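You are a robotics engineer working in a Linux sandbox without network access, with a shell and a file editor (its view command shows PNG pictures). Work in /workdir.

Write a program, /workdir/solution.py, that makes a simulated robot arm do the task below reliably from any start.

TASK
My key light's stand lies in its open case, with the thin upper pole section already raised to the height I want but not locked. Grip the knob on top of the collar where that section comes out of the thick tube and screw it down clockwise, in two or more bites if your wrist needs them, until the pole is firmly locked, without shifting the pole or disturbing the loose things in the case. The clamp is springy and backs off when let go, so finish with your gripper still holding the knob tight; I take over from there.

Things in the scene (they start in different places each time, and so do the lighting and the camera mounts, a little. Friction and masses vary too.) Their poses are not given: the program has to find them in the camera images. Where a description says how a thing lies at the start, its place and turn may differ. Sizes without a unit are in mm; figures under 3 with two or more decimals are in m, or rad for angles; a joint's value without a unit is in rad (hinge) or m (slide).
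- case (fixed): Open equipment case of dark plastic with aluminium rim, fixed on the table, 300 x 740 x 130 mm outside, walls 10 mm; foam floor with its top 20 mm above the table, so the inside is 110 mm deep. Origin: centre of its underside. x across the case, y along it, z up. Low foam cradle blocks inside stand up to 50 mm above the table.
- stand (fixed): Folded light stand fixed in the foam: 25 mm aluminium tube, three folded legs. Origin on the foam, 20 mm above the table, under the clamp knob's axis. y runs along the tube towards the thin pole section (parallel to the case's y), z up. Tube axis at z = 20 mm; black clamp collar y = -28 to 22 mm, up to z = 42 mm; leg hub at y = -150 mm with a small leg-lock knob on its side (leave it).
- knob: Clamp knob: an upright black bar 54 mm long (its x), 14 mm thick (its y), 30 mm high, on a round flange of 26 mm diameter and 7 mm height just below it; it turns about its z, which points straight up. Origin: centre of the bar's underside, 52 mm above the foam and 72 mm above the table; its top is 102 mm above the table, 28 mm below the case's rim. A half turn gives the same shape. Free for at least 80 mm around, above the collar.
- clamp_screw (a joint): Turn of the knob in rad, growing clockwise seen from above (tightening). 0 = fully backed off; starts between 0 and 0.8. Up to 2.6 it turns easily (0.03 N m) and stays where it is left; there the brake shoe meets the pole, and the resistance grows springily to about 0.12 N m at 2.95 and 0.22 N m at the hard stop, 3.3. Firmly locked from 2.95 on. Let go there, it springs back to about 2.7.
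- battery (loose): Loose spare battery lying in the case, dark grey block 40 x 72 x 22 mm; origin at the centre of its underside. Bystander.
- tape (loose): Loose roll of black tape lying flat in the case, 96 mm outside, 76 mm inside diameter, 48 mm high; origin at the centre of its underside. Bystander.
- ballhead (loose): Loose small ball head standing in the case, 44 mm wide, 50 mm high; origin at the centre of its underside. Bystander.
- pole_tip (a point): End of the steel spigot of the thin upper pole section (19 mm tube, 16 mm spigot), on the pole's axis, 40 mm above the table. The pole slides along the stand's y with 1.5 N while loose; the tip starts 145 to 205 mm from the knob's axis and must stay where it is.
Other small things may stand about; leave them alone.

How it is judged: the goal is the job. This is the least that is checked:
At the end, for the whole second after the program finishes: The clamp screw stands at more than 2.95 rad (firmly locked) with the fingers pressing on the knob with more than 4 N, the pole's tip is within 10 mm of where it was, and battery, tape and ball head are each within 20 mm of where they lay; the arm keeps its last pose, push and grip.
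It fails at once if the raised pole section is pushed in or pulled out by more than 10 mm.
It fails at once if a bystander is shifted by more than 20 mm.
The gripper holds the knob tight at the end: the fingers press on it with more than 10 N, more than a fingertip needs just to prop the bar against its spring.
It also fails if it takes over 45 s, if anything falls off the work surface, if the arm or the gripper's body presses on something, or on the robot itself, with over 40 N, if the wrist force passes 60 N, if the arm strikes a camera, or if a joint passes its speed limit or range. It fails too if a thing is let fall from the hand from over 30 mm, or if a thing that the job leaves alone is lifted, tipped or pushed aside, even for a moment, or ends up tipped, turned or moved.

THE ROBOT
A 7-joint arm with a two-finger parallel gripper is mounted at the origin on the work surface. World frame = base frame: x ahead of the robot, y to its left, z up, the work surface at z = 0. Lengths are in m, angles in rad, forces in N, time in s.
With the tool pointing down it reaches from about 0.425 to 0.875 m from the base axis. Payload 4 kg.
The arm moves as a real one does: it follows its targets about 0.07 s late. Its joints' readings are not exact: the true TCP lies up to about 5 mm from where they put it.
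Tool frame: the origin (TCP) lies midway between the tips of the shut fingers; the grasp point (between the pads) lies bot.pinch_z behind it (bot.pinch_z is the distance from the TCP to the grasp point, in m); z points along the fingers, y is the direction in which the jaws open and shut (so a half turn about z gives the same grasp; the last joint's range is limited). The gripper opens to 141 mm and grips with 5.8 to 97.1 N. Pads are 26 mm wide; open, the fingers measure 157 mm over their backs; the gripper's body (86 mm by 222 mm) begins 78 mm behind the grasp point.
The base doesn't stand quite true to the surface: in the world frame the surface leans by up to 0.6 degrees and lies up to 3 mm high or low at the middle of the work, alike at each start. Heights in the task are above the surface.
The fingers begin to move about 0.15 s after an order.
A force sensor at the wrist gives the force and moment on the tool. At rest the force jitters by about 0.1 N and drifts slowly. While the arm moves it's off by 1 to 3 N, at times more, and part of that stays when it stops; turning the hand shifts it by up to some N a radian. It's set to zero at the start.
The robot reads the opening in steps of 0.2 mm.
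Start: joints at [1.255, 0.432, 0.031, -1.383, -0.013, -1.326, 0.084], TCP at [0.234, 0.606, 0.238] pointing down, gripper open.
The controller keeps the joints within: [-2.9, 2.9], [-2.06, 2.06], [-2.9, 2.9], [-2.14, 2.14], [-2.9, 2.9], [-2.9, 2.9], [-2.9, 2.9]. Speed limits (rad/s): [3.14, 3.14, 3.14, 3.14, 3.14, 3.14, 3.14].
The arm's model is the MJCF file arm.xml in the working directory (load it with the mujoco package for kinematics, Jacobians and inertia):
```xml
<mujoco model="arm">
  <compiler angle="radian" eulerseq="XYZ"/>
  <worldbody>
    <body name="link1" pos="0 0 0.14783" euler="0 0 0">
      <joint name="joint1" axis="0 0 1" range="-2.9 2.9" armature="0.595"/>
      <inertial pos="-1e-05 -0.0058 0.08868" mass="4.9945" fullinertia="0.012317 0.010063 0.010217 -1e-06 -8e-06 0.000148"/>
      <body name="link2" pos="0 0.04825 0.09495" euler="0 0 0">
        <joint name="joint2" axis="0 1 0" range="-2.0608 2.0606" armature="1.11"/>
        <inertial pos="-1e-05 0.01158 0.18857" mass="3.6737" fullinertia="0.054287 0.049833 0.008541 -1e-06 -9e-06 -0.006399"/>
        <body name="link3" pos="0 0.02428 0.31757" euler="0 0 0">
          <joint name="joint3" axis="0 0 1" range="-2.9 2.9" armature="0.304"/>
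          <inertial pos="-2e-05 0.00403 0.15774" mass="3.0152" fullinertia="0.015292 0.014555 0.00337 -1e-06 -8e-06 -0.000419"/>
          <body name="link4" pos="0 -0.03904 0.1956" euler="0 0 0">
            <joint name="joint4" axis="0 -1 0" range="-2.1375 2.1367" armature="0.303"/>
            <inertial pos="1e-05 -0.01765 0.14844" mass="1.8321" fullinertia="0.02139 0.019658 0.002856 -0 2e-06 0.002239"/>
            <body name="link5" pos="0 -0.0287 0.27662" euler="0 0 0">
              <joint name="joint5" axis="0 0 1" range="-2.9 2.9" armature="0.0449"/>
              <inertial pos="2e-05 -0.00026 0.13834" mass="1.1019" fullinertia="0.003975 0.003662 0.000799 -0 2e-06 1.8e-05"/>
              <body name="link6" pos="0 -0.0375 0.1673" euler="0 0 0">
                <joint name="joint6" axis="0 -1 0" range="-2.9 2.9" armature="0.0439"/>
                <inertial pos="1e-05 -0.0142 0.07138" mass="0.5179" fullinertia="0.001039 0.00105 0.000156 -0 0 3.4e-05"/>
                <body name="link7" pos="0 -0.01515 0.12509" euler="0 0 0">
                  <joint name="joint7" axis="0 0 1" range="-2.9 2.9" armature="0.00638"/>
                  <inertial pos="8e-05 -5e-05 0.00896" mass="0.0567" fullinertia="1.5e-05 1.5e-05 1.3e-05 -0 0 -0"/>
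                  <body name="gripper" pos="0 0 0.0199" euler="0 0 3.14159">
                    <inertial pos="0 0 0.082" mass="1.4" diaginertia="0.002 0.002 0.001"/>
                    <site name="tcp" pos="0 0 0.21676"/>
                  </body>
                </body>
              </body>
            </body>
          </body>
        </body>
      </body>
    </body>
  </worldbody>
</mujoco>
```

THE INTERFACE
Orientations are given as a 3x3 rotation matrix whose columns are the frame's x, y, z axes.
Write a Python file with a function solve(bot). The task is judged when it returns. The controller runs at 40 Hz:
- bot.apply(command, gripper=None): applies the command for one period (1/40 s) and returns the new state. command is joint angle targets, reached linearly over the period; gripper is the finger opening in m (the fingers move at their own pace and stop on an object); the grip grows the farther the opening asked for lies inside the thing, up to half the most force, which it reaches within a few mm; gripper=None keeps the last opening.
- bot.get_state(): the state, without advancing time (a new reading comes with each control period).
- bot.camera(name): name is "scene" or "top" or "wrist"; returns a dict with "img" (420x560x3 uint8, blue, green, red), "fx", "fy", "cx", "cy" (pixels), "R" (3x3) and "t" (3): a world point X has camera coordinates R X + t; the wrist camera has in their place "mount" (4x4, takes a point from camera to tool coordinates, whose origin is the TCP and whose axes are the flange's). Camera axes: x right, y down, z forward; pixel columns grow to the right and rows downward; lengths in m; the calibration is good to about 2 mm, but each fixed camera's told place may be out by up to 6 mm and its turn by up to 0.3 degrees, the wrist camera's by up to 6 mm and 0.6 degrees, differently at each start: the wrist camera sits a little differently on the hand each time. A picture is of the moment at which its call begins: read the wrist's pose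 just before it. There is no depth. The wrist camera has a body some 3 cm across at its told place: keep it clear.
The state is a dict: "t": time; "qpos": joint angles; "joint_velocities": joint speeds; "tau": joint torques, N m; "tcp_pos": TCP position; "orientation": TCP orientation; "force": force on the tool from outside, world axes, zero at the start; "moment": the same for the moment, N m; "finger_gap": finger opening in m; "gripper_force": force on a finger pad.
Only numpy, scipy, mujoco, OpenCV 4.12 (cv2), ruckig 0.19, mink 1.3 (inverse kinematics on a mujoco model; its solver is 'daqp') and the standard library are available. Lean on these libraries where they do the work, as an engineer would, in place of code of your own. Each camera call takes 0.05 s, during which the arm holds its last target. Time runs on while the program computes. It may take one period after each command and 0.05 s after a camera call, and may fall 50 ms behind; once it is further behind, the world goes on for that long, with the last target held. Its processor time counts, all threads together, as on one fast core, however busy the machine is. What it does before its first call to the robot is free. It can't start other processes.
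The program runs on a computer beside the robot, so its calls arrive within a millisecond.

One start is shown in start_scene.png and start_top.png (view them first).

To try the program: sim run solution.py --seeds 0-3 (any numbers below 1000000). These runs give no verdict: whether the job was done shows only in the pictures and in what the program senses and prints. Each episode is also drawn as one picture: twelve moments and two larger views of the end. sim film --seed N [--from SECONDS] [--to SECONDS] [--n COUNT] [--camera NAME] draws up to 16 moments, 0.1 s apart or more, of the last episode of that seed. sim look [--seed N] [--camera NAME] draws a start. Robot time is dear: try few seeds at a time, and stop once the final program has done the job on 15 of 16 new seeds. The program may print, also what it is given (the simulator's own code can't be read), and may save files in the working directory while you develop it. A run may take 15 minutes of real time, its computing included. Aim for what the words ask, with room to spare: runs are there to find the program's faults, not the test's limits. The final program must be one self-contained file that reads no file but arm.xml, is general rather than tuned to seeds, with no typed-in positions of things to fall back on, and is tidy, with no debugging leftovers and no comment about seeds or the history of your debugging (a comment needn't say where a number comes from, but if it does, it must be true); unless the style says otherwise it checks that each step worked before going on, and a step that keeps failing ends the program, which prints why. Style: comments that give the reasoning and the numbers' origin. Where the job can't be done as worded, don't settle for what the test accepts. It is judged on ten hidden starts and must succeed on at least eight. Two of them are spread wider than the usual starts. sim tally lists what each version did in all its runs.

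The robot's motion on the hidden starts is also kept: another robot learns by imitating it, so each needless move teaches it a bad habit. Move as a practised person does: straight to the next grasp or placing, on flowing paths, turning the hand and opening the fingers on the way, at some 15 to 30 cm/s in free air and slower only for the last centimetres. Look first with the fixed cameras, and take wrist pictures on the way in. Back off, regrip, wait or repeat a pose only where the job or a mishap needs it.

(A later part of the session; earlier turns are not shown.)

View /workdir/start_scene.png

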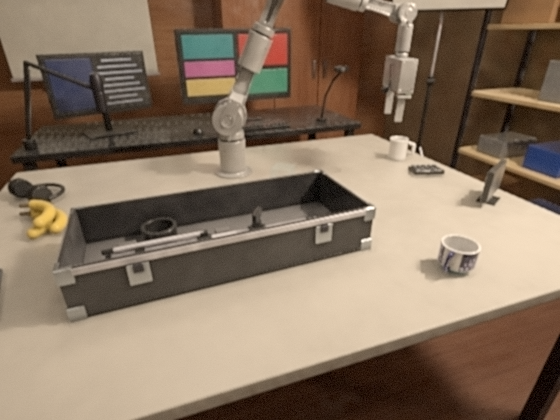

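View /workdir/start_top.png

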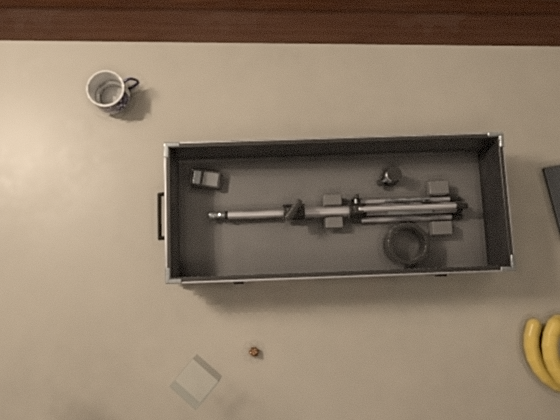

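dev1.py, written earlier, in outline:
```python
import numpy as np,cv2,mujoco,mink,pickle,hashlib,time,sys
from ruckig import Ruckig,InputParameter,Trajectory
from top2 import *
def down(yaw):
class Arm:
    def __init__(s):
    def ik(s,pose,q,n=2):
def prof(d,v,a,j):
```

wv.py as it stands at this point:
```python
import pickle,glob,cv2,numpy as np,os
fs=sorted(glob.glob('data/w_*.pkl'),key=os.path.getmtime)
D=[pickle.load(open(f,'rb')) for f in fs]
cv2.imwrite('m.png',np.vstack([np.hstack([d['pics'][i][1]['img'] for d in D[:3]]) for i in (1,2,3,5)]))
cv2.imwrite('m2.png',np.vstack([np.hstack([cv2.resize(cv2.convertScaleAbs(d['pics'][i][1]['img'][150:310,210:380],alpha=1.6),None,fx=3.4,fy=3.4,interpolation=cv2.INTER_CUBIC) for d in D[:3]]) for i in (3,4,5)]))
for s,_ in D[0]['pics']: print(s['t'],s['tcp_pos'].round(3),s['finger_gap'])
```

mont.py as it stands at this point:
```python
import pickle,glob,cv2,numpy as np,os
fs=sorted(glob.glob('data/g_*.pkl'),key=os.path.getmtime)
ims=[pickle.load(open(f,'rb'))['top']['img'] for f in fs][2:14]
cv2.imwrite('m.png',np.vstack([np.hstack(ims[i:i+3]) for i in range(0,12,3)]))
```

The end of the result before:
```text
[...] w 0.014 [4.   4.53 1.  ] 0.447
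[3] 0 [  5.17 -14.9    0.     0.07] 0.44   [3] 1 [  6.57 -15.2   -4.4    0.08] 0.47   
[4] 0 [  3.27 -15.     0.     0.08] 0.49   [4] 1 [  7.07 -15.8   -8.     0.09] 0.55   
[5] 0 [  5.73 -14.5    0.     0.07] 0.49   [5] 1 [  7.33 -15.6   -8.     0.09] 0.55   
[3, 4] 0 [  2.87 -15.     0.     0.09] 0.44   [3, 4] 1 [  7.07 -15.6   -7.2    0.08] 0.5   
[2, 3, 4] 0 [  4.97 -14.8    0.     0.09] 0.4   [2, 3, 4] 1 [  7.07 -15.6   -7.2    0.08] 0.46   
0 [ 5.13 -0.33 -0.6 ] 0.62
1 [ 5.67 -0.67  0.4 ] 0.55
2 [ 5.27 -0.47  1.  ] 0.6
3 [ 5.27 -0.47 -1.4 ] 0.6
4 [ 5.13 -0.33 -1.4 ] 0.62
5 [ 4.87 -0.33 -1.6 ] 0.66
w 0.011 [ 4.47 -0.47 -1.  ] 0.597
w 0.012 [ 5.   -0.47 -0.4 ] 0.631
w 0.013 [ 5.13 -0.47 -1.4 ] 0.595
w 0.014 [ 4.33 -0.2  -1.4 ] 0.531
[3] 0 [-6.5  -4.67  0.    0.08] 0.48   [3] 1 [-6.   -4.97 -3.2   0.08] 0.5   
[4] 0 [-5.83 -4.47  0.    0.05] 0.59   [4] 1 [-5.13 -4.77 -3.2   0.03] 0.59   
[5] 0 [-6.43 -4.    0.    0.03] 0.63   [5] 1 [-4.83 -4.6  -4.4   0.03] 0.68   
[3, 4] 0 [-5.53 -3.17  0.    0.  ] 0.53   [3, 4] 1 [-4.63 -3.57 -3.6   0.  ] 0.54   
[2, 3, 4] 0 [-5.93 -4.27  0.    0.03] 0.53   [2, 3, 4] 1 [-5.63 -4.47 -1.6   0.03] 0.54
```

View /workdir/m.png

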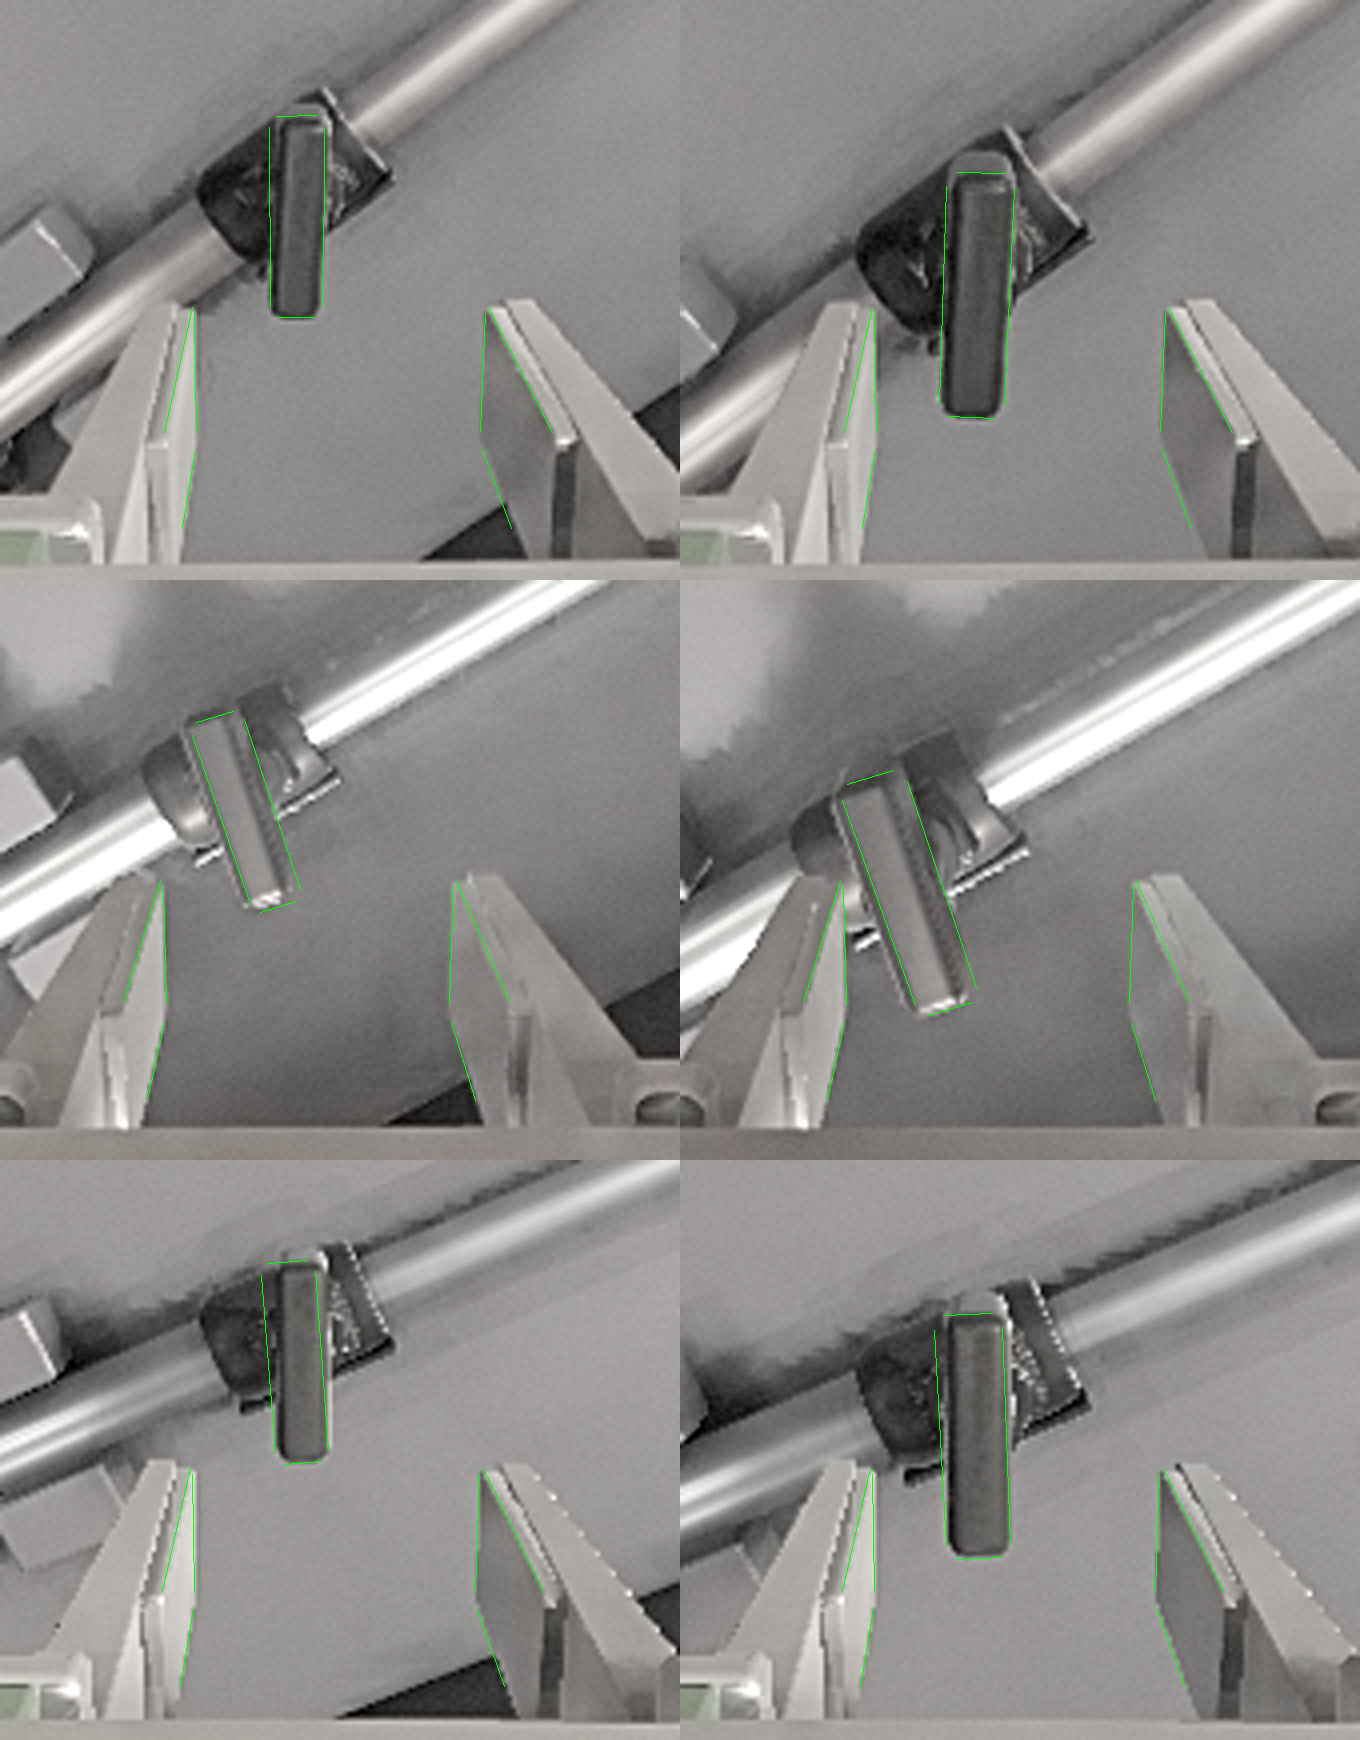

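```bash
cd /workdir; python -c "import matplotlib" ; cat > plot.py <<'E'
import cv2,numpy as np
def plot(panels,name,W=800,H=190,cols=2):
    C=[(200,0,0),(0,140,0),(0,0,220),(0,0,0),(200,0,200),(0,150,200),(150,150,0)];out=[]
    for title,t,Y in panels:
        Y=np.asarray(Y,float).reshape(len(t),-1);t=np.asarray(t);im=np.full((H,W,3),255,np.uint8);lo,hi=Y.min(),Y.max()+1e-9
        X=lambda a:60+(a-t.min())/(np.ptp(t))*(W-70);V=lambda a:H-18-(a-lo)/(hi-lo)*(H-36)
        for a in np.linspace(lo,hi,5): cv2.line(im,(60,int(V(a))),(W,int(V(a))),(225,)*3);cv2.putText(im,'%.3g'%a,(0,int(V(a))+4),0,.4,(0,0,0))
        for a in np.arange(np.ceil(t.min()*2)/2,t.max(),.5): cv2.line(im,(int(X(a)),15),(int(X(a)),H-18),(225,)*3);cv2.putText(im,'%g'%a,(int(X(a))-8,H-4),0,.4,(0,0,0))
        for k in range(Y.shape[1]): cv2.polylines(im,[np.c_[X(t),V(Y[:,k])].astype(np.int32)],False,C[k],1,cv2.LINE_AA)
        cv2.putText(im,title,(70,12),0,.45,(0,0,0));out.append(im)
    while len(out)%cols: out.append(out[0]*0)
    cv2.imwrite(name,np.vstack([np.hstack(out[i:i+cols]) for i in range(0,len(out),cols)]))
E
python - <<'E'
import pickle,glob,numpy as np
from plot import plot
P=[]
for f in sorted(glob.glob('data/w_*.pkl'))[:2]:
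    L=pickle.load(open(f,'rb'))['log'];S=[l[2] for l in L];t=np.array([s['t'] for s in S]);g=lambda k:np.array([s[k] for s in S])
    P+=[('vel',t[1:],np.diff(g('tcp_pos'),axis=0)/np.diff(t)[:,None]),('F',t,g('force')),('M',t,g('moment')),('gap',t,g('finger_gap'))];print(t[:3])
plot(P,'m.png')
E
```

View /workdir/m.png

```text
[0.125 0.15  0.175]
[0.125 0.15  0.175]
Traceback (most recent call last):
  File "<string>", line 1, in <module>
    import matplotlib
ModuleNotFoundError: No module named 'matplotlib'
```

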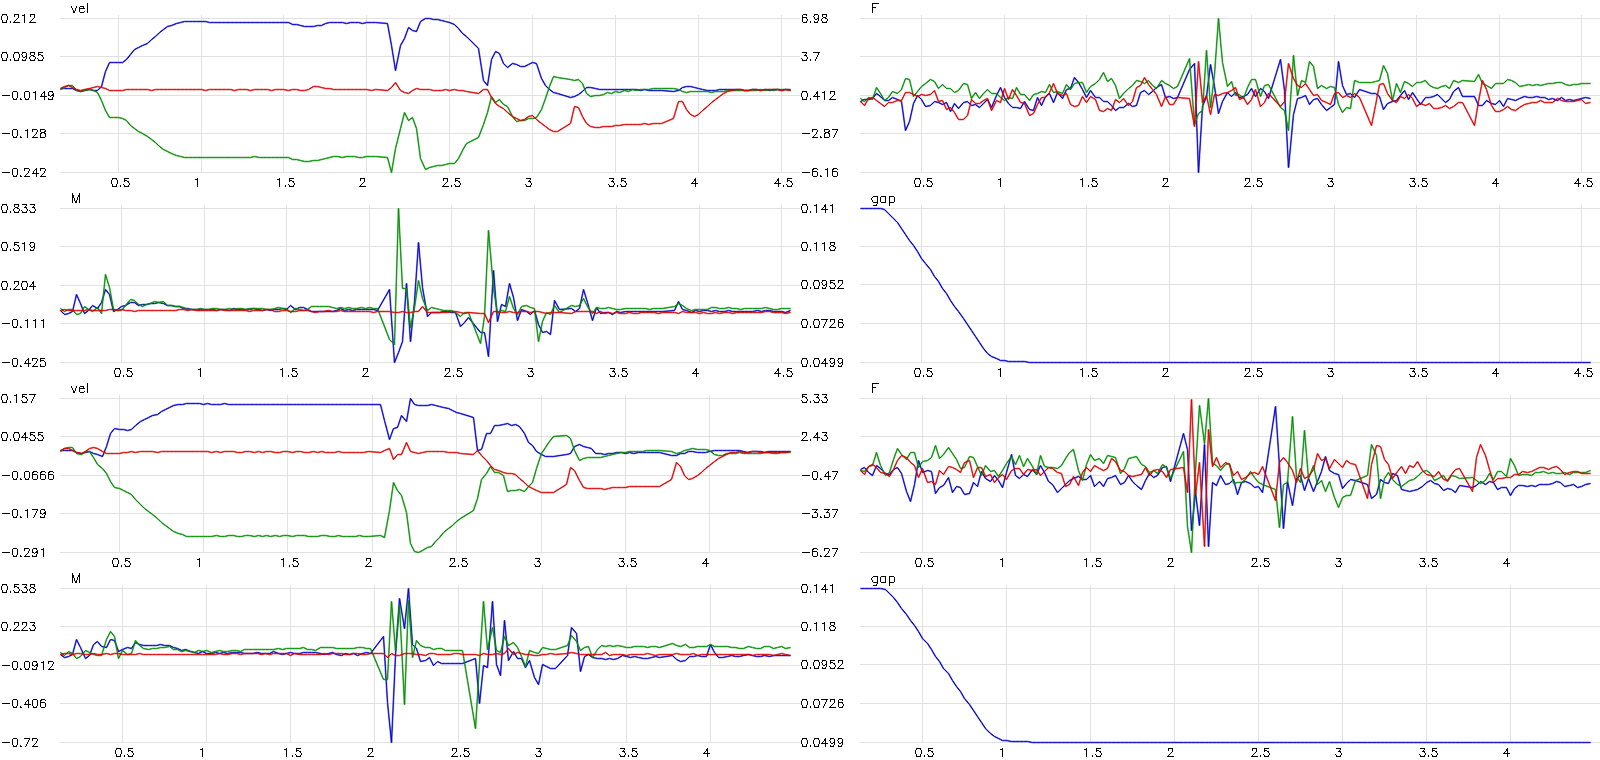

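```bash
cd /workdir; python - <<'E'
from dev1 import *
np.set_printoptions(precision=2,suppress=True,linewidth=200)
a=Arm()
for r in(.43,.47,.55,.65,.75,.82):
    q0=a.ik(np.array([r,0,.083,0,0]),np.array([0,.4,0,-1.6,0,-1.1,0]),10)
    print(r,q0)
    for sg in(-1,1):
        q=q0
        for q3 in np.arange(1,13)*.1*sg:
            q=a.ik(np.array([r,0,.083,0,q3]),q,4)
            if round(abs(q3)*10)%4==0: print('    ',q)
E
```

```text
0.43 [ 0.11  0.2  -0.   -2.12  0.   -0.83  0.11]
     [ 0.46  0.29 -0.4  -2.05  0.15 -0.84 -0.03]
     [ 0.75  0.45 -0.8  -1.98  0.41 -0.88 -0.26]
     [ 0.92  0.76 -1.2  -1.92  0.82 -1.07 -0.64]
     [-0.24  0.15  0.4  -2.18 -0.08 -0.82  0.2 ]
     [-0.59  0.11  0.8  -2.24 -0.11 -0.82  0.28]
     [-0.93  0.1   1.2  -2.29 -0.13 -0.82  0.35]
0.47 [ 0.1   0.26 -0.   -2.03  0.   -0.85  0.1 ]
     [ 0.43  0.36 -0.4  -1.95  0.18 -0.86 -0.06]
     [ 0.71  0.53 -0.8  -1.88  0.47 -0.93 -0.31]
     [ 0.86  0.83 -1.2  -1.82  0.87 -1.13 -0.66]
     [-0.24  0.22  0.4  -2.1  -0.11 -0.85  0.22]
     [-0.58  0.19  0.8  -2.16 -0.19 -0.85  0.33]
     [-0.9   0.21  1.2  -2.21 -0.26 -0.87  0.46]
0.55 [ 0.09  0.39 -0.   -1.84  0.   -0.91  0.09]
     [ 0.38  0.49 -0.4  -1.76  0.23 -0.94 -0.11]
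     [ 0.62  0.67 -0.8  -1.68  0.55 -1.03 -0.36]
     [ 0.75  0.96 -1.2  -1.63  0.94 -1.24 -0.65]
     [-0.23  0.35  0.4  -1.91 -0.17 -0.91  0.25]
     [-0.55  0.35  0.8  -1.98 -0.31 -0.93  0.41]
     [-0.84  0.42  1.2  -2.04 -0.47 -0.99  0.6 ]
0.65 [ 0.07  0.56  0.   -1.57 -0.   -1.02  0.07]
     [ 0.33  0.66 -0.4  -1.48  0.28 -1.05 -0.14]
     [ 0.52  0.83 -0.8  -1.41  0.62 -1.16 -0.37]
     [ 0.62  1.08 -1.2  -1.36  1.   -1.36 -0.59]
     [-0.21  0.51  0.4  -1.65 -0.23 -1.02  0.26]
     [-0.5   0.53  0.8  -1.73 -0.43 -1.06  0.45]
     [-0.75  0.64  1.2  -1.79 -0.65 -1.17  0.66]
0.75 [ 0.06  0.73  0.   -1.26 -0.   -1.15  0.06]
     [ 0.27  0.83 -0.4  -1.17  0.32 -1.2  -0.13]
     [ 0.41  0.99 -0.8  -1.1   0.67 -1.3  -0.32]
     [ 0.47  1.19 -1.2  -1.05  1.06 -1.46 -0.48]
     [-0.18  0.69  0.4  -1.35 -0.27 -1.16  0.25]
     [-0.42  0.71  0.8  -1.43 -0.52 -1.22  0.44]
     [-0.63  0.83  1.2  -1.5  -0.78 -1.35  0.63]
0.82 [ 0.06  0.87 -0.   -0.99 -0.   -1.28  0.06]
     [ 0.22  0.97 -0.4  -0.9   0.34 -1.32 -0.1 ]
     [ 0.31  1.11 -0.8  -0.83  0.71 -1.41 -0.25]
     [ 0.35  1.26 -1.2  -0.78  1.09 -1.54 -0.37]
     [-0.14  0.83  0.4  -1.08 -0.3  -1.28  0.23]
     [-0.35  0.85  0.8  -1.17 -0.59 -1.34  0.4 ]
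     [-0.53  0.96  1.2  -1.24 -0.87 -1.48  0.56]
```

```bash
cd /workdir; cat > solution.py <<'E'
"""Screw down the clamp knob of a light stand lying in its case, and keep hold of it.

The top camera finds the case, the stand in it and the knob's bar. The hand goes there
with its wrist wound back, so that one bite is enough, and corrects its aim from two wrist
pictures while it sinks. It grips the bar and turns until the torque shows a firm lock.
"""
import cv2
import mink
import mujoco
import numpy as np
from ruckig import InputParameter, Ruckig, Trajectory

DT = 1 / 40

# Heights above the table and sizes, from the task's description.
RIM_Z = 0.130
RIM_HALF = (0.145, 0.365)      # to the middle of the 10 mm walls
TUBE_Z = 0.048                 # between the tube's axis (40 mm) and its crest (52.5 mm)
BAR_Z = 0.1005                 # the top is at 102 mm; its rounded edges show a little lower
BAR_HALF = (0.0264, 0.0066)    # 54 x 14 mm, less a little for that rounding
BAR_THICKNESS = 0.014
PAD_HALF = 0.012               # 26 mm pads; their flat faces measure 24 mm in the pictures

# The bar spans 72 to 102 mm. Fingertips at 82 mm cover 20 mm of it and clear the flange by
# 10 mm, more than the errors of arm (5 mm) and table (3 mm) together. The gripper's body
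# then stays 40 mm above the case's rim.
GRIP_Z = 0.082
LOOK_Z = 0.140                 # go no lower until the wrist camera has found the bar
CHECK_Z = 0.120                # second picture, with the fingertips still above the bar
OPEN = 0.050                   # 18 mm of room on either side of the bar
SHUT = 0.008                   # 6 mm inside the bar, for a strong grip

# The screw takes 0.03 N m when free, 0.12 at the firm lock (2.95 rad) and 0.22 at the hard
# stop (3.3 rad). 0.18 N m lies at about 3.16 rad, with room on both sides.
TIGHT_TORQUE = 0.18
HELD_TORQUE = 0.15             # least to be felt at rest afterwards: about 3.05 rad
FULL_TURN = 3.25               # wrist travel to provide for a fully backed-off screw
LATEST_START = 0.8             # the screw starts between 0 and this
WRIST_LIMIT = 2.85             # joint 7 ends at 2.9 rad
ELBOW_LIMIT = 2.11             # joint 4 ends at 2.14 rad
ATTEMPTS = 3


class Mishap(Exception):
    """A step did not work; the text says why."""


def turn2(angle):
    c, s = np.cos(angle), np.sin(angle)
    return np.array([[c, -s], [s, c]])


def wrap_half(angle):
    """The smallest equal angle for a shape that repeats every half turn."""
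    return (angle + np.pi / 2) % np.pi - np.pi / 2


# ---------------------------------------------------------------- seeing

class Picture:
    """A camera picture as log brightness, so that edges count alike in light and shade."""

    def __init__(self, shot):
        gray = cv2.cvtColor(shot["img"], cv2.COLOR_BGR2GRAY).astype(np.float32)
        self.log = cv2.GaussianBlur(np.log(gray + 8), (0, 0), 0.7)
        self.K = np.array([[shot["fx"], 0, shot["cx"]], [0, shot["fy"], shot["cy"]], [0, 0, 1]])
        self.R, self.t = shot.get("R"), shot.get("t")

    def plan(self, centre, yaw, z, half, step):
        """The plane at height z seen from above, reaching `half` cells from `centre`.

        Rows run along the x axis, and columns along the y axis, of a frame turned by yaw.
        """
        ex, ey = np.vstack([turn2(yaw), [0, 0]]).T * step
        corner = np.array([*centre, z]) - half[0] * ex - half[1] * ey
        H = self.K @ np.column_stack([self.R @ ey, self.R @ ex, self.R @ corner + self.t])
        return cv2.warpPerspective(self.log, H, (2 * half[1] + 1, 2 * half[0] + 1),
                                   flags=cv2.INTER_LINEAR | cv2.WARP_INVERSE_MAP,
                                   borderMode=cv2.BORDER_REPLICATE)


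def peak(scores, centre, yaw, step):
    """(score, position, yaw) of the best cell in a map of scores laid around `centre`."""
    cell = np.unravel_index(scores.argmax(), scores.shape)
    offset = (np.array(cell) - np.array(scores.shape) // 2) * step
    return float(scores[cell]), centre + turn2(yaw) @ offset, yaw


def best(fits):
    return max(fits, key=lambda fit: fit[0])


def edge_match(across, along):
    """Near 1 on a clear edge of the expected direction, light or dark; near -1 on a crossing one.

    Gradients are per pixel. The 0.04 keeps noise low; the division keeps glints from winning.
    """
    return (np.abs(across) - np.abs(along)) / (np.sqrt(across ** 2 + along ** 2) + 0.04)


def find_case(top):
    """Fit the rim: a rectangle that is brighter than what lies 12 mm further in."""
    def fit(centre, yaw, reach, step):
        hx, hy = (round(h / step) for h in RIM_HALF)
        n, inset = round(reach / step), round(0.012 / step)
        view = top.plan(centre, yaw, RIM_Z, (hx + n, hy + n), step)
        total = 0
        for v, h, length in ((view, hx, hy), (view.T, hy, hx)):
            rise = cv2.blur(np.clip(v[inset:] - v[:-inset], -0.5, 0.5), (2 * length + 1, 1))
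            sides = (rise[2 * h - inset:] - rise[:2 * n + 1])[:, length:-length]
            total = (total + sides / 4).T
        return peak(total, centre, yaw, step)

    eye, sight = -top.R.T @ top.t, top.R[2]
    middle = (eye + sight * (RIM_Z - eye[2]) / sight[2])[:2]
    _, centre, yaw = best(fit(middle, a, 0.4, 0.007) for a in np.radians(np.arange(-90, 90, 2.5)))
    score, centre, yaw = best(fit(centre, yaw + a, 0.02, 0.002)
                              for a in np.radians(np.arange(-3, 3.1, 0.5)))
    if score < 0.12:           # a true fit scores about 0.3
        raise Mishap("the top camera does not show the case")
    return centre, yaw


def find_stand(top, case_centre, case_yaw):
    """Knob axis and stand yaw, from the bright tube broken by the black collar and leg hub."""
    step = 0.002
    x, y = np.meshgrid(np.arange(-16, 17) * step, np.arange(-165, 61) * step, indexing="ij")
    x = np.abs(x)
    pattern = np.zeros(x.shape, np.float32)
    pattern[(x < 0.0095) & (y > 0.022)] = 1                    # thin pole
    pattern[(x < 0.0125) & (y < -0.028) & (y > -0.15)] = 0.6   # thick tube, often shaded
    pattern[(x < 0.006) & (y < -0.15)] = 1                     # uppermost leg
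    pattern[(x < 0.018) & (y > -0.028) & (y < 0.022)] = -1     # collar
    pattern[(x < 0.020) & (np.abs(y + 0.15) < 0.012)] = -1     # leg hub
    pattern = cv2.GaussianBlur(pattern, (0, 0), 1)
    # End for end, hub and collar look much alike. What tells them apart is that the side
    # legs stripe the picture beyond the hub, while the pole has plain foam beside it.
    stripes = ((x > 0.016) & (y < -0.18)).astype(np.float32)
    plain = ((x > 0.016) & (y > 0.03)).astype(np.float32)
    ends = stripes / stripes.sum() - plain / plain.sum()

    def fit(yaw):
        centre = case_centre + turn2(yaw) @ [0, -y.mean()]
        view = top.plan(case_centre, yaw, TUBE_Z, (60, 180), step)[:, :-1]
        rough = np.abs(cv2.Sobel(view, cv2.CV_32F, 0, 1, scale=1 / 8))
        return peak(cv2.matchTemplate(view, pattern, cv2.TM_CCOEFF_NORMED)
                    + 2 * cv2.matchTemplate(rough, ends, cv2.TM_CCORR), centre, yaw, step)

    score, knob, yaw = best(fit(a) for a in (case_yaw, case_yaw + np.pi))
    if score < 0.35:           # a true fit scores about 0.7
        raise Mishap("the top camera does not show the stand in the case")
    return knob, yaw


def find_bar(picture, near, reach):
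    """(score, centre, yaw) of the bar's top face, at any turn and within `reach` of `near`."""
    pixel = (picture.R[2] @ [*near, BAR_Z] + picture.t[2]) / picture.K[0, 0]

    def fit(centre, yaw, reach, step):
        hx, hy = (round(h / step) for h in BAR_HALF)
        n = round(reach / step)
        view = picture.plan(centre, yaw, BAR_Z, (hx + n + 1, hy + n + 1), step)
        gy, gx = (cv2.Sobel(view, cv2.CV_32F, *axis, scale=pixel / step / 8)[1:-1, 1:-1]
                  for axis in ((1, 0), (0, 1)))
        match = edge_match(gy, gx)
        # The outline is sampled short of its rounded corners.
        sides = cv2.blur(match, (1, 2 * round(0.9 * hx) + 1))[hx:-hx]
        ends = cv2.blur(-match, (2 * round(0.7 * hy) + 1, 1))[:, hy:-hy]
        return peak((sides[:, 2 * hy:] + sides[:, :-2 * hy]) / 3
                    + (ends[2 * hx:] + ends[:-2 * hx]) / 6, centre, yaw, step)

    _, centre, yaw = best(fit(near, a, reach, 0.0006) for a in np.radians(np.arange(0, 180, 3)))
    return best(fit(centre, yaw + a, 0.0015, 0.0003) for a in np.radians(np.arange(-3, 3.1, 0.75)))


def lattice(centre, spans, counts):
    axes = [np.linspace(-span, span, count) for span, count in zip(spans, counts)]
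    return centre + np.stack(np.meshgrid(*axes), -1).reshape(-1, 3)


class WristCamera:
    """The wrist camera, its mount corrected by where the finger pads appear in its pictures.

    The told mount may be 6 mm and 0.6 degrees out. The knob is looked at close to the pads,
    so a shift that puts the pads right also takes out nearly all of the turn's effect there.
    """

    def __init__(self, bot):
        self.bot = bot
        self.views = []
        self.shifts = lattice(np.zeros(3), (0.009, 0.009, 0.006), (19, 19, 5))
        self.votes = np.zeros(len(self.shifts))

    @staticmethod
    def pad_match(view, shifts):
        """How well the pads' inner faces fit the picture's edges, for each shift of the camera."""
        K, mount, gap, gradient = view
        w = PAD_HALF
        outline = np.array([[[w - 0.002, 0, 0], [0.002 - w, 0, 0]],      # tip
                            [[w, 0, -0.003], [w, 0, -0.050]],            # near edge
                            [[-w, 0, -0.003], [-w, 0, -0.030]]])         # far edge, while in sight
        edges = np.vstack([outline + [0, side * gap / 2, 0] for side in (-1, 1)])
        rays = (edges - mount[:3, 3] - shifts[:, None, None]) @ (mount[:3, :3] @ K.T)
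        tips = (rays[..., :2] / rays[..., 2:]).astype(np.float32)
        run = tips[:, :, 1:] - tips[:, :, :1]
        points = tips[:, :, :1] + run * np.linspace(0, 1, 12, dtype=np.float32)[:, None]
        g = cv2.remap(gradient, points.reshape(len(shifts), -1, 2), None, cv2.INTER_LINEAR)
        gx, gy = np.moveaxis(g.reshape(points.shape), -1, 0)
        ux, uy = np.moveaxis(run / np.linalg.norm(run, axis=-1, keepdims=True), -1, 0)
        return edge_match(gx * uy - gy * ux, gx * ux + gy * uy).mean(axis=(1, 2))

    def take(self):
        """A picture with its pose in the world. Each one also improves the mount."""
        state = self.bot.get_state()
        shot = self.bot.camera("wrist")
        picture, mount = Picture(shot), np.asarray(shot["mount"])
        gradient = np.dstack([cv2.Sobel(picture.log, cv2.CV_32F, *axis, scale=1 / 8)
                              for axis in ((1, 0), (0, 1))])
        self.views.append((picture.K, mount, state["finger_gap"], gradient))
        self.votes += self.pad_match(self.views[-1], self.shifts)
        fine = lattice(self.shifts[self.votes.argmax()], (0.001, 0.001, 0.002), (7, 7, 5))
        shift = fine[sum(self.pad_match(view, fine) for view in self.views).argmax()]
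        picture.R = (state["orientation"] @ mount[:3, :3]).T
        picture.t = -picture.R @ (state["tcp_pos"] + state["orientation"] @ (mount[:3, 3] + shift))
        return picture

    def locate_bar(self, near, reach):
        score, centre, yaw = find_bar(self.take(), near, reach)
        if score < 0.25:       # a true fit scores about 0.5
            raise Mishap("the wrist camera does not show the knob")
        return centre, yaw


def survey(bot):
    """Knob axis, bar yaw and stand yaw from the top camera."""
    for tries_left in reversed(range(ATTEMPTS)):
        top = Picture(bot.camera("top"))
        try:
            knob, stand_yaw = find_stand(top, *find_case(top))
            return knob, find_bar(top, knob, 0.004)[2], stand_yaw
        except Mishap:
            if not tries_left:
                raise


# ---------------------------------------------------------------- moving

class Arm:
    """The arm with its hand pointing down. A pose is (x, y, z, yaw, swing).

    Yaw is the heading of the tool's x axis, not wrapped, so it also tells how far the wrist
    is wound. Swing is joint 3, which moves the elbow aside and so shifts the wrist's range.
    Moves are rest-to-rest profiles that add up: begun with overlap, they round the corners.
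    """

    def __init__(self, bot):
        model = mujoco.MjModel.from_xml_path("arm.xml")
        self.configuration = mink.Configuration(model)
        self.hand_task = mink.FrameTask("tcp", "site", position_cost=1.0, orientation_cost=1.0)
        self.swing_task = mink.PostureTask(model, cost=np.eye(7)[2])
        self.limits = model.jnt_range[:, 1] - 0.02
        self.bot = bot
        self.state = bot.get_state()
        self.q = np.array(self.state["qpos"])
        heading = self.state["orientation"][:, 0]
        self.pose = np.array([*self.state["tcp_pos"], np.arctan2(heading[1], heading[0]), self.q[2]])
        self.goal = self.pose.copy()       # the pose once all moves have run out
        self.moves = []
        self.clock = 0.0

    def joints_for(self, pose, q, iterations):
        c, s = np.cos(pose[3]), np.sin(pose[3])
        down = mink.SO3.from_matrix(np.array([[c, s, 0], [s, -c, 0], [0, 0, -1]]))
        self.hand_task.set_target(mink.SE3.from_rotation_and_translation(down, np.array(pose[:3])))
        self.swing_task.set_target(np.eye(7)[2] * pose[4])
        self.configuration.update(q)
        for _ in range(iterations):
            change = mink.solve_ik(self.configuration, [self.hand_task, self.swing_task], 1.0,
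                                   "daqp", damping=1e-6, limits=[])
            self.configuration.integrate_inplace(change, 1.0)
        return self.configuration.q

    def move(self, speed, delay=0.0, xy=None, z=None, yaw=None, swing=None):
        """Add a straight move of the named coordinates; returns the time at which it ends."""
        goal = self.goal.copy()
        for index, value in ((slice(0, 2), xy), (2, z), (3, yaw), (4, swing)):
            if value is not None:
                goal[index] = value
        change, self.goal = goal - self.goal, goal
        # Turns count as lengths: at 0.28 m/s the hand turns 1.9 rad/s, the elbow 0.8 rad/s.
        length = max(np.linalg.norm(change[:3]), 0.15 * abs(change[3]), 0.35 * abs(change[4]), 1e-6)
        job, profile = InputParameter(1), Trajectory(1)
        job.target_position = [length]
        job.max_velocity, job.max_acceleration, job.max_jerk = [speed], [0.6], [3.0]
        Ruckig(1).calculate(job, profile)
        start = self.clock + max(delay, 0.0)
        self.moves.append((start, profile, change / length, length))
        return start + profile.duration

    def cancel_moves(self):
        self.moves, self.goal = [], self.pose.copy()

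    def step(self, gripper=None):
        """Run one control period."""
        self.clock += DT
        self.moves = [m for m in self.moves if self.clock < m[0] + m[1].duration]
        self.pose = self.goal.copy()
        for start, profile, direction, length in self.moves:
            self.pose -= direction * (length - profile.at_time(max(self.clock - start, 0.0))[0][0])
        self.q = np.clip(self.joints_for(self.pose, self.q, 2), -self.limits, self.limits)
        self.state = self.bot.apply(self.q, gripper)


class WristPlan:
    """Picks a grip from which the wrist can make the whole turn in one bite.

    The turn (up to 3.25 rad) and the choice between the two grips on the bar (3.14 rad) need
    more than joint 7's 5.7 rad. Swinging the elbow aside supplies what is missing.
    """

    def __init__(self, arm, knob):
        self.bearing = np.arctan2(knob[1], knob[0])
        # Any elbow-up posture facing the knob will do as a first guess.
        upright = arm.joints_for([*knob, GRIP_Z, self.bearing, 0],
                                 np.array([self.bearing, 0.5, 0, -1.6, 0, -1.0, 0]), 8)
        table = {}
        for side in (-1, 1):
            q = upright
            for swing in side * np.linspace(0, 1.2, 13):
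                q = arm.joints_for([*knob, GRIP_Z, self.bearing, swing], q, 2)
                if -ELBOW_LIMIT < q[3] < -0.3:     # neither folded to its limit nor straight
                    table[swing] = q[6]
        if not table:
            raise Mishap("the knob is out of reach")
        self.swings, self.wrists = np.array(list(table.items())).T

    def choose(self, yaws, turn, margin, usual_swing):
        """The (yaw, swing) that leaves room for the turn with the least change of swing."""
        options = []
        for yaw in yaws:
            first = self.wrists + self.bearing - yaw       # joint 7 grows clockwise from above
            too_far_back = np.maximum(margin - WRIST_LIMIT - first, 0)
            short = np.maximum(first + turn + margin - WRIST_LIMIT, 0)
            # Running short only costs a second bite; too far back, the grip can't be reached.
            cost = 100 * too_far_back + 20 * short + np.abs(self.swings - usual_swing)
            options.append((cost.min(), yaw, self.swings[cost.argmin()]))
        return min(options)[1:]


def turn_to_go(bar_yaw, stand_yaw):
    """Wrist travel to provide for. Backed off, the bar lies square to the tube (as the pictures
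    of the starts show), so its slant is the turn already made. Torque, not this, ends the turn.
    """
    slant = wrap_half(stand_yaw - bar_yaw)
    return FULL_TURN - (slant if 0 < slant < LATEST_START + 0.1 else 0)


# ---------------------------------------------------------------- the job

def approach(arm, camera, knob, bar_yaw, stand_yaw):
    """Bring the open fingers down around the bar. Returns the force and moment felt in free air."""
    plan = WristPlan(arm, knob)
    nearest = plan.bearing + wrap_half(bar_yaw - plan.bearing)
    yaw, swing = plan.choose(nearest + np.pi * np.array([0, 1]), turn_to_go(bar_yaw, stand_yaw),
                             0.1, 0.0)
    # Sinking begins over the last 0.17 m of the way, so the fingers pass well above the rim.
    arrival = arm.move(0.28, xy=knob, yaw=yaw, swing=swing)
    low = arm.move(0.15, delay=arrival - arm.clock - 0.9, z=LOOK_Z)
    # A picture holds the arm for 0.05 s, which is hardly felt once it has slowed down.
    while arm.clock < max(arrival - 0.1, low - 0.25):
        arm.step(OPEN)

    # The errors of top camera and arm add up to some 15 mm.
    knob, bar_yaw = camera.locate_bar(knob, 0.024)
    yaw, swing = plan.choose([yaw + wrap_half(bar_yaw - yaw)], turn_to_go(bar_yaw, stand_yaw),
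                             0.0, swing)
    aimed = arm.move(0.2, xy=knob, yaw=yaw, swing=swing)
    # The fingertips take 0.7 s to get down to the bar; a longer correction goes first.
    landed = arm.move(0.07, delay=aimed - arm.clock - 0.7, z=GRIP_Z)
    while arm.pose[2] > CHECK_Z:
        arm.step()

    knob, bar_yaw = camera.locate_bar(knob, 0.006)
    error = wrap_half(bar_yaw - yaw)
    if abs(error) > 0.25:
        raise Mishap("the two wrist pictures disagree about the knob's turn")
    arm.move(0.2, xy=knob, yaw=yaw + error)
    # The fingers start 0.15 s late and take 0.25 s to shut, so they get their order early.
    felt = []
    while arm.clock < landed - 0.15:
        arm.step()
        felt.append(np.r_[arm.state["force"], arm.state["moment"]])
        if np.linalg.norm(felt[-1][:3] - felt[0][:3]) > 15:
            raise Mishap("the fingers met something on the way down")
    return np.median(felt[-10:], axis=0)


def give_way(arm, rest):
    """Let the hand drift with the force on it, so that it follows the knob's true axis."""
    force = arm.state["force"] - rest[:3]
    size = np.linalg.norm(force)
    if size > 40:              # well before the 60 N allowed at the wrist
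        raise Mishap("the knob pushes the hand aside too hard")
    # Up to 3 N may be the sensor's own error. Beyond that, yield by 0.3 mm/s for each N.
    if size > 3:
        arm.goal[:3] += force * (1 - 3 / size) * 0.0003 * DT


def holds_bar(state):
    return abs(state["finger_gap"] - BAR_THICKNESS) < 0.004 and state["gripper_force"] > 15


def grip(arm, rest):
    deadline = arm.clock + 1.5
    while arm.moves or not holds_bar(arm.state):
        if arm.clock > deadline:
            raise Mishap("the fingers did not close on the bar")
        give_way(arm, rest)
        arm.step(SHUT)


def tighten(arm, rest):
    """Turn clockwise, slowing as the torque rises, until the lock is firm with the hand at rest."""
    torques, speed, still = [0.0] * 3, 0.0, 0.0
    while still < 0.25:
        # The knob resists a clockwise turn with a moment about the world's +z.
        torques.append(arm.state["moment"][2] - rest[5])
        torque = np.median(torques[-3:])
        room = WRIST_LIMIT - arm.q[6]
        if not holds_bar(arm.state):
            raise Mishap("the bar slipped from the fingers")
        if torque >= (HELD_TORQUE if still else TIGHT_TORQUE):
            wanted = 0.0
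        elif room > 0:
            wanted = np.clip(min(12 * (TIGHT_TORQUE - torque), 4 * room), 0.3, 1.6)
        elif torque >= HELD_TORQUE:
            wanted = 0.0
        else:
            raise Mishap("the wrist ran out of travel before the clamp was tight")
        speed += np.clip(wanted - speed, -8 * DT, 5 * DT)
        still = still + DT if wanted == 0 else 0.0
        arm.goal[3] -= speed * DT
        give_way(arm, rest)
        arm.step()
    return torque


def back_off(arm):
    """Open, and rise until the wrist camera has a clear view of the knob again."""
    arm.cancel_moves()
    risen = arm.move(0.15, delay=0.3, z=LOOK_Z + 0.03)
    while arm.clock < risen:
        arm.step(OPEN)


def solve(bot):
    cv2.setNumThreads(1)
    arm, camera = Arm(bot), WristCamera(bot)
    try:
        knob, bar_yaw, stand_yaw = survey(bot)
    except Mishap as mishap:
        print(f"Giving up: {mishap}.")
        return
    camera.take()              # with the fingers still wide apart, the mount's depth shows best
    for tries_left in reversed(range(ATTEMPTS)):
        try:
            rest = approach(arm, camera, knob, bar_yaw, stand_yaw)
            grip(arm, rest)
            torque = tighten(arm, rest)
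            print(f"Locked: holding the knob at {torque:.2f} N m"
                  f" with a grip of {arm.state['gripper_force']:.0f} N.")
            return
        except Mishap as mishap:
            print(f"{'Trying again' if tries_left else 'Giving up'}: {mishap}.")
            if tries_left:
                back_off(arm)
                knob, bar_yaw = arm.pose[:2], arm.pose[3]
E
cat > offl.py <<'E'
import pickle,glob,os,time,numpy as np,cv2,solution as S
cv2.setNumThreads(1);np.set_printoptions(precision=3,suppress=True,linewidth=200)
ob=S.best;log=[]
def best(f):
    f=list(f);log.append(f);return ob(f)
S.best=best
def margin(f):
    b=ob(f);return round(b[0],2),round(max(x[0] for x in f if abs(S.wrap_half(x[2]-b[2]))>.3),2)
for f in sorted(glob.glob('data/g_*.pkl'),key=os.path.getmtime):
    d=pickle.load(open(f,'rb'));t=time.process_time();log.clear();top=S.Picture(d['top'])
    c,a=S.find_case(top);k,a=S.find_stand(top,c,a);s,_,b=S.find_bar(top,k,.004)
    print(c,k,round(a,2),'case',margin(log[0]),round(ob(log[1])[0],2),'stand',[round(x[0],2) for x in log[2]],'bar',margin(log[3]),round(S.wrap_half(a-b),2),round(time.process_time()-t,3))
class B:
    def get_state(s):return s.p[0]
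    def camera(s,n):return s.p[1]
for f in sorted(glob.glob('data/w_*.pkl'),key=os.path.getmtime):
    d=pickle.load(open(f,'rb'));b=B();w=S.WristCamera(b);b.p=d['pics'][0];w.take()
    for i in(3,4,5):
        b.p=d['pics'][i];log.clear();t=time.process_time();c,y=w.locate_bar(d['knob'],.024);print((c-d['knob'])*1e3,round(S.wrap_half(y-d['bar']),3),margin(log[0]),round(time.process_time()-t,3))
E
python offl.py
```

```text
[0.518 0.006] [0.522 0.096] 0.09 case (0.26, 0.17) 0.34 stand [0.83, 0.37] bar (0.47, 0.29) 0.77 0.164
[0.688 0.104] [0.656 0.178] 0.36 case (0.24, 0.17) 0.27 stand [0.82, 0.26] bar (0.48, 0.3) 0.28 0.109
[0.506 0.   ] [0.526 0.094] -0.09 case (0.3, 0.17) 0.32 stand [0.76, 0.32] bar (0.45, 0.28) 0.53 0.107
[ 0.703 -0.069] [0.686 0.021] 0.12 case (0.3, 0.17) 0.32 stand [0.73, 0.31] bar (0.38, 0.27) 0.58 0.107
[ 0.594 -0.062] [0.615 0.006] -0.38 case (0.37, 0.17) 0.32 stand [0.8, 0.35] bar (0.42, 0.38) 0.49 0.107
[ 0.604 -0.062] [0.63  0.011] -0.26 case (0.31, 0.17) 0.33 stand [0.87, 0.35] bar (0.35, 0.26) 0.72 0.106
[ 0.58  -0.151] [ 0.617 -0.05 ] -0.2 case (0.25, 0.18) 0.26 stand [0.9, 0.43] bar (0.29, 0.24) 0.38 0.108
[0.66  0.133] [0.62  0.191] 0.55 case (0.31, 0.18) 0.32 stand [0.7, 0.39] bar (0.47, 0.4) 0.41 0.107
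[ 0.509 -0.181] [ 0.535 -0.11 ] -0.2 case (0.28, 0.19) 0.31 stand [0.89, 0.31] bar (0.45, 0.32) 0.45 0.153
[ 0.713 -0.002] [0.657 0.088] 0.5 case (0.31, 0.18) 0.33 stand [0.74, 0.43] bar (0.48, 0.31) 0.63 0.108
[ 0.615 -0.161] [ 0.647 -0.115] -0.46 case (0.29, 0.17) 0.28 stand [0.81, 0.34] bar (0.31, 0.22) 0.72 0.109
[ 0.434 -0.063] [ 0.456 -0.016] -0.29 case (0.31, 0.17) 0.36 stand [0.83, 0.29] bar (0.42, 0.35) 0.05 0.111
[0.553 0.049] [0.512 0.112] 0.56 case (0.31, 0.18) 0.27 stand [0.88, 0.38] bar (0.42, 0.31) 0.56 0.11
[ 0.509 -0.233] [ 0.554 -0.179] -0.51 case (0.26, 0.17) 0.27 stand [0.87, 0.3] bar (0.41, 0.25) 0.41 0.108
[-2.575 -7.27 ] 0.0 (0.5, 0.29) 0.065
[-1.504 -7.26 ] -0.026 (0.56, 0.32) 0.078
[-3.005 -6.266] -0.026 (0.56, 0.34) 0.06
[  5.403 -14.939] 0.079 (0.47, 0.31) 0.046
[  4.124 -14.534] 0.092 (0.52, 0.31) 0.047
[  4.081 -14.237] 0.092 (0.5, 0.3) 0.051
[-4.716 -1.978] 0.039 (0.53, 0.29) 0.047
[-5.448 -3.436] 0.0 (0.64, 0.29) 0.047
[-5.397 -3.984] 0.0 (0.65, 0.3) 0.046
```

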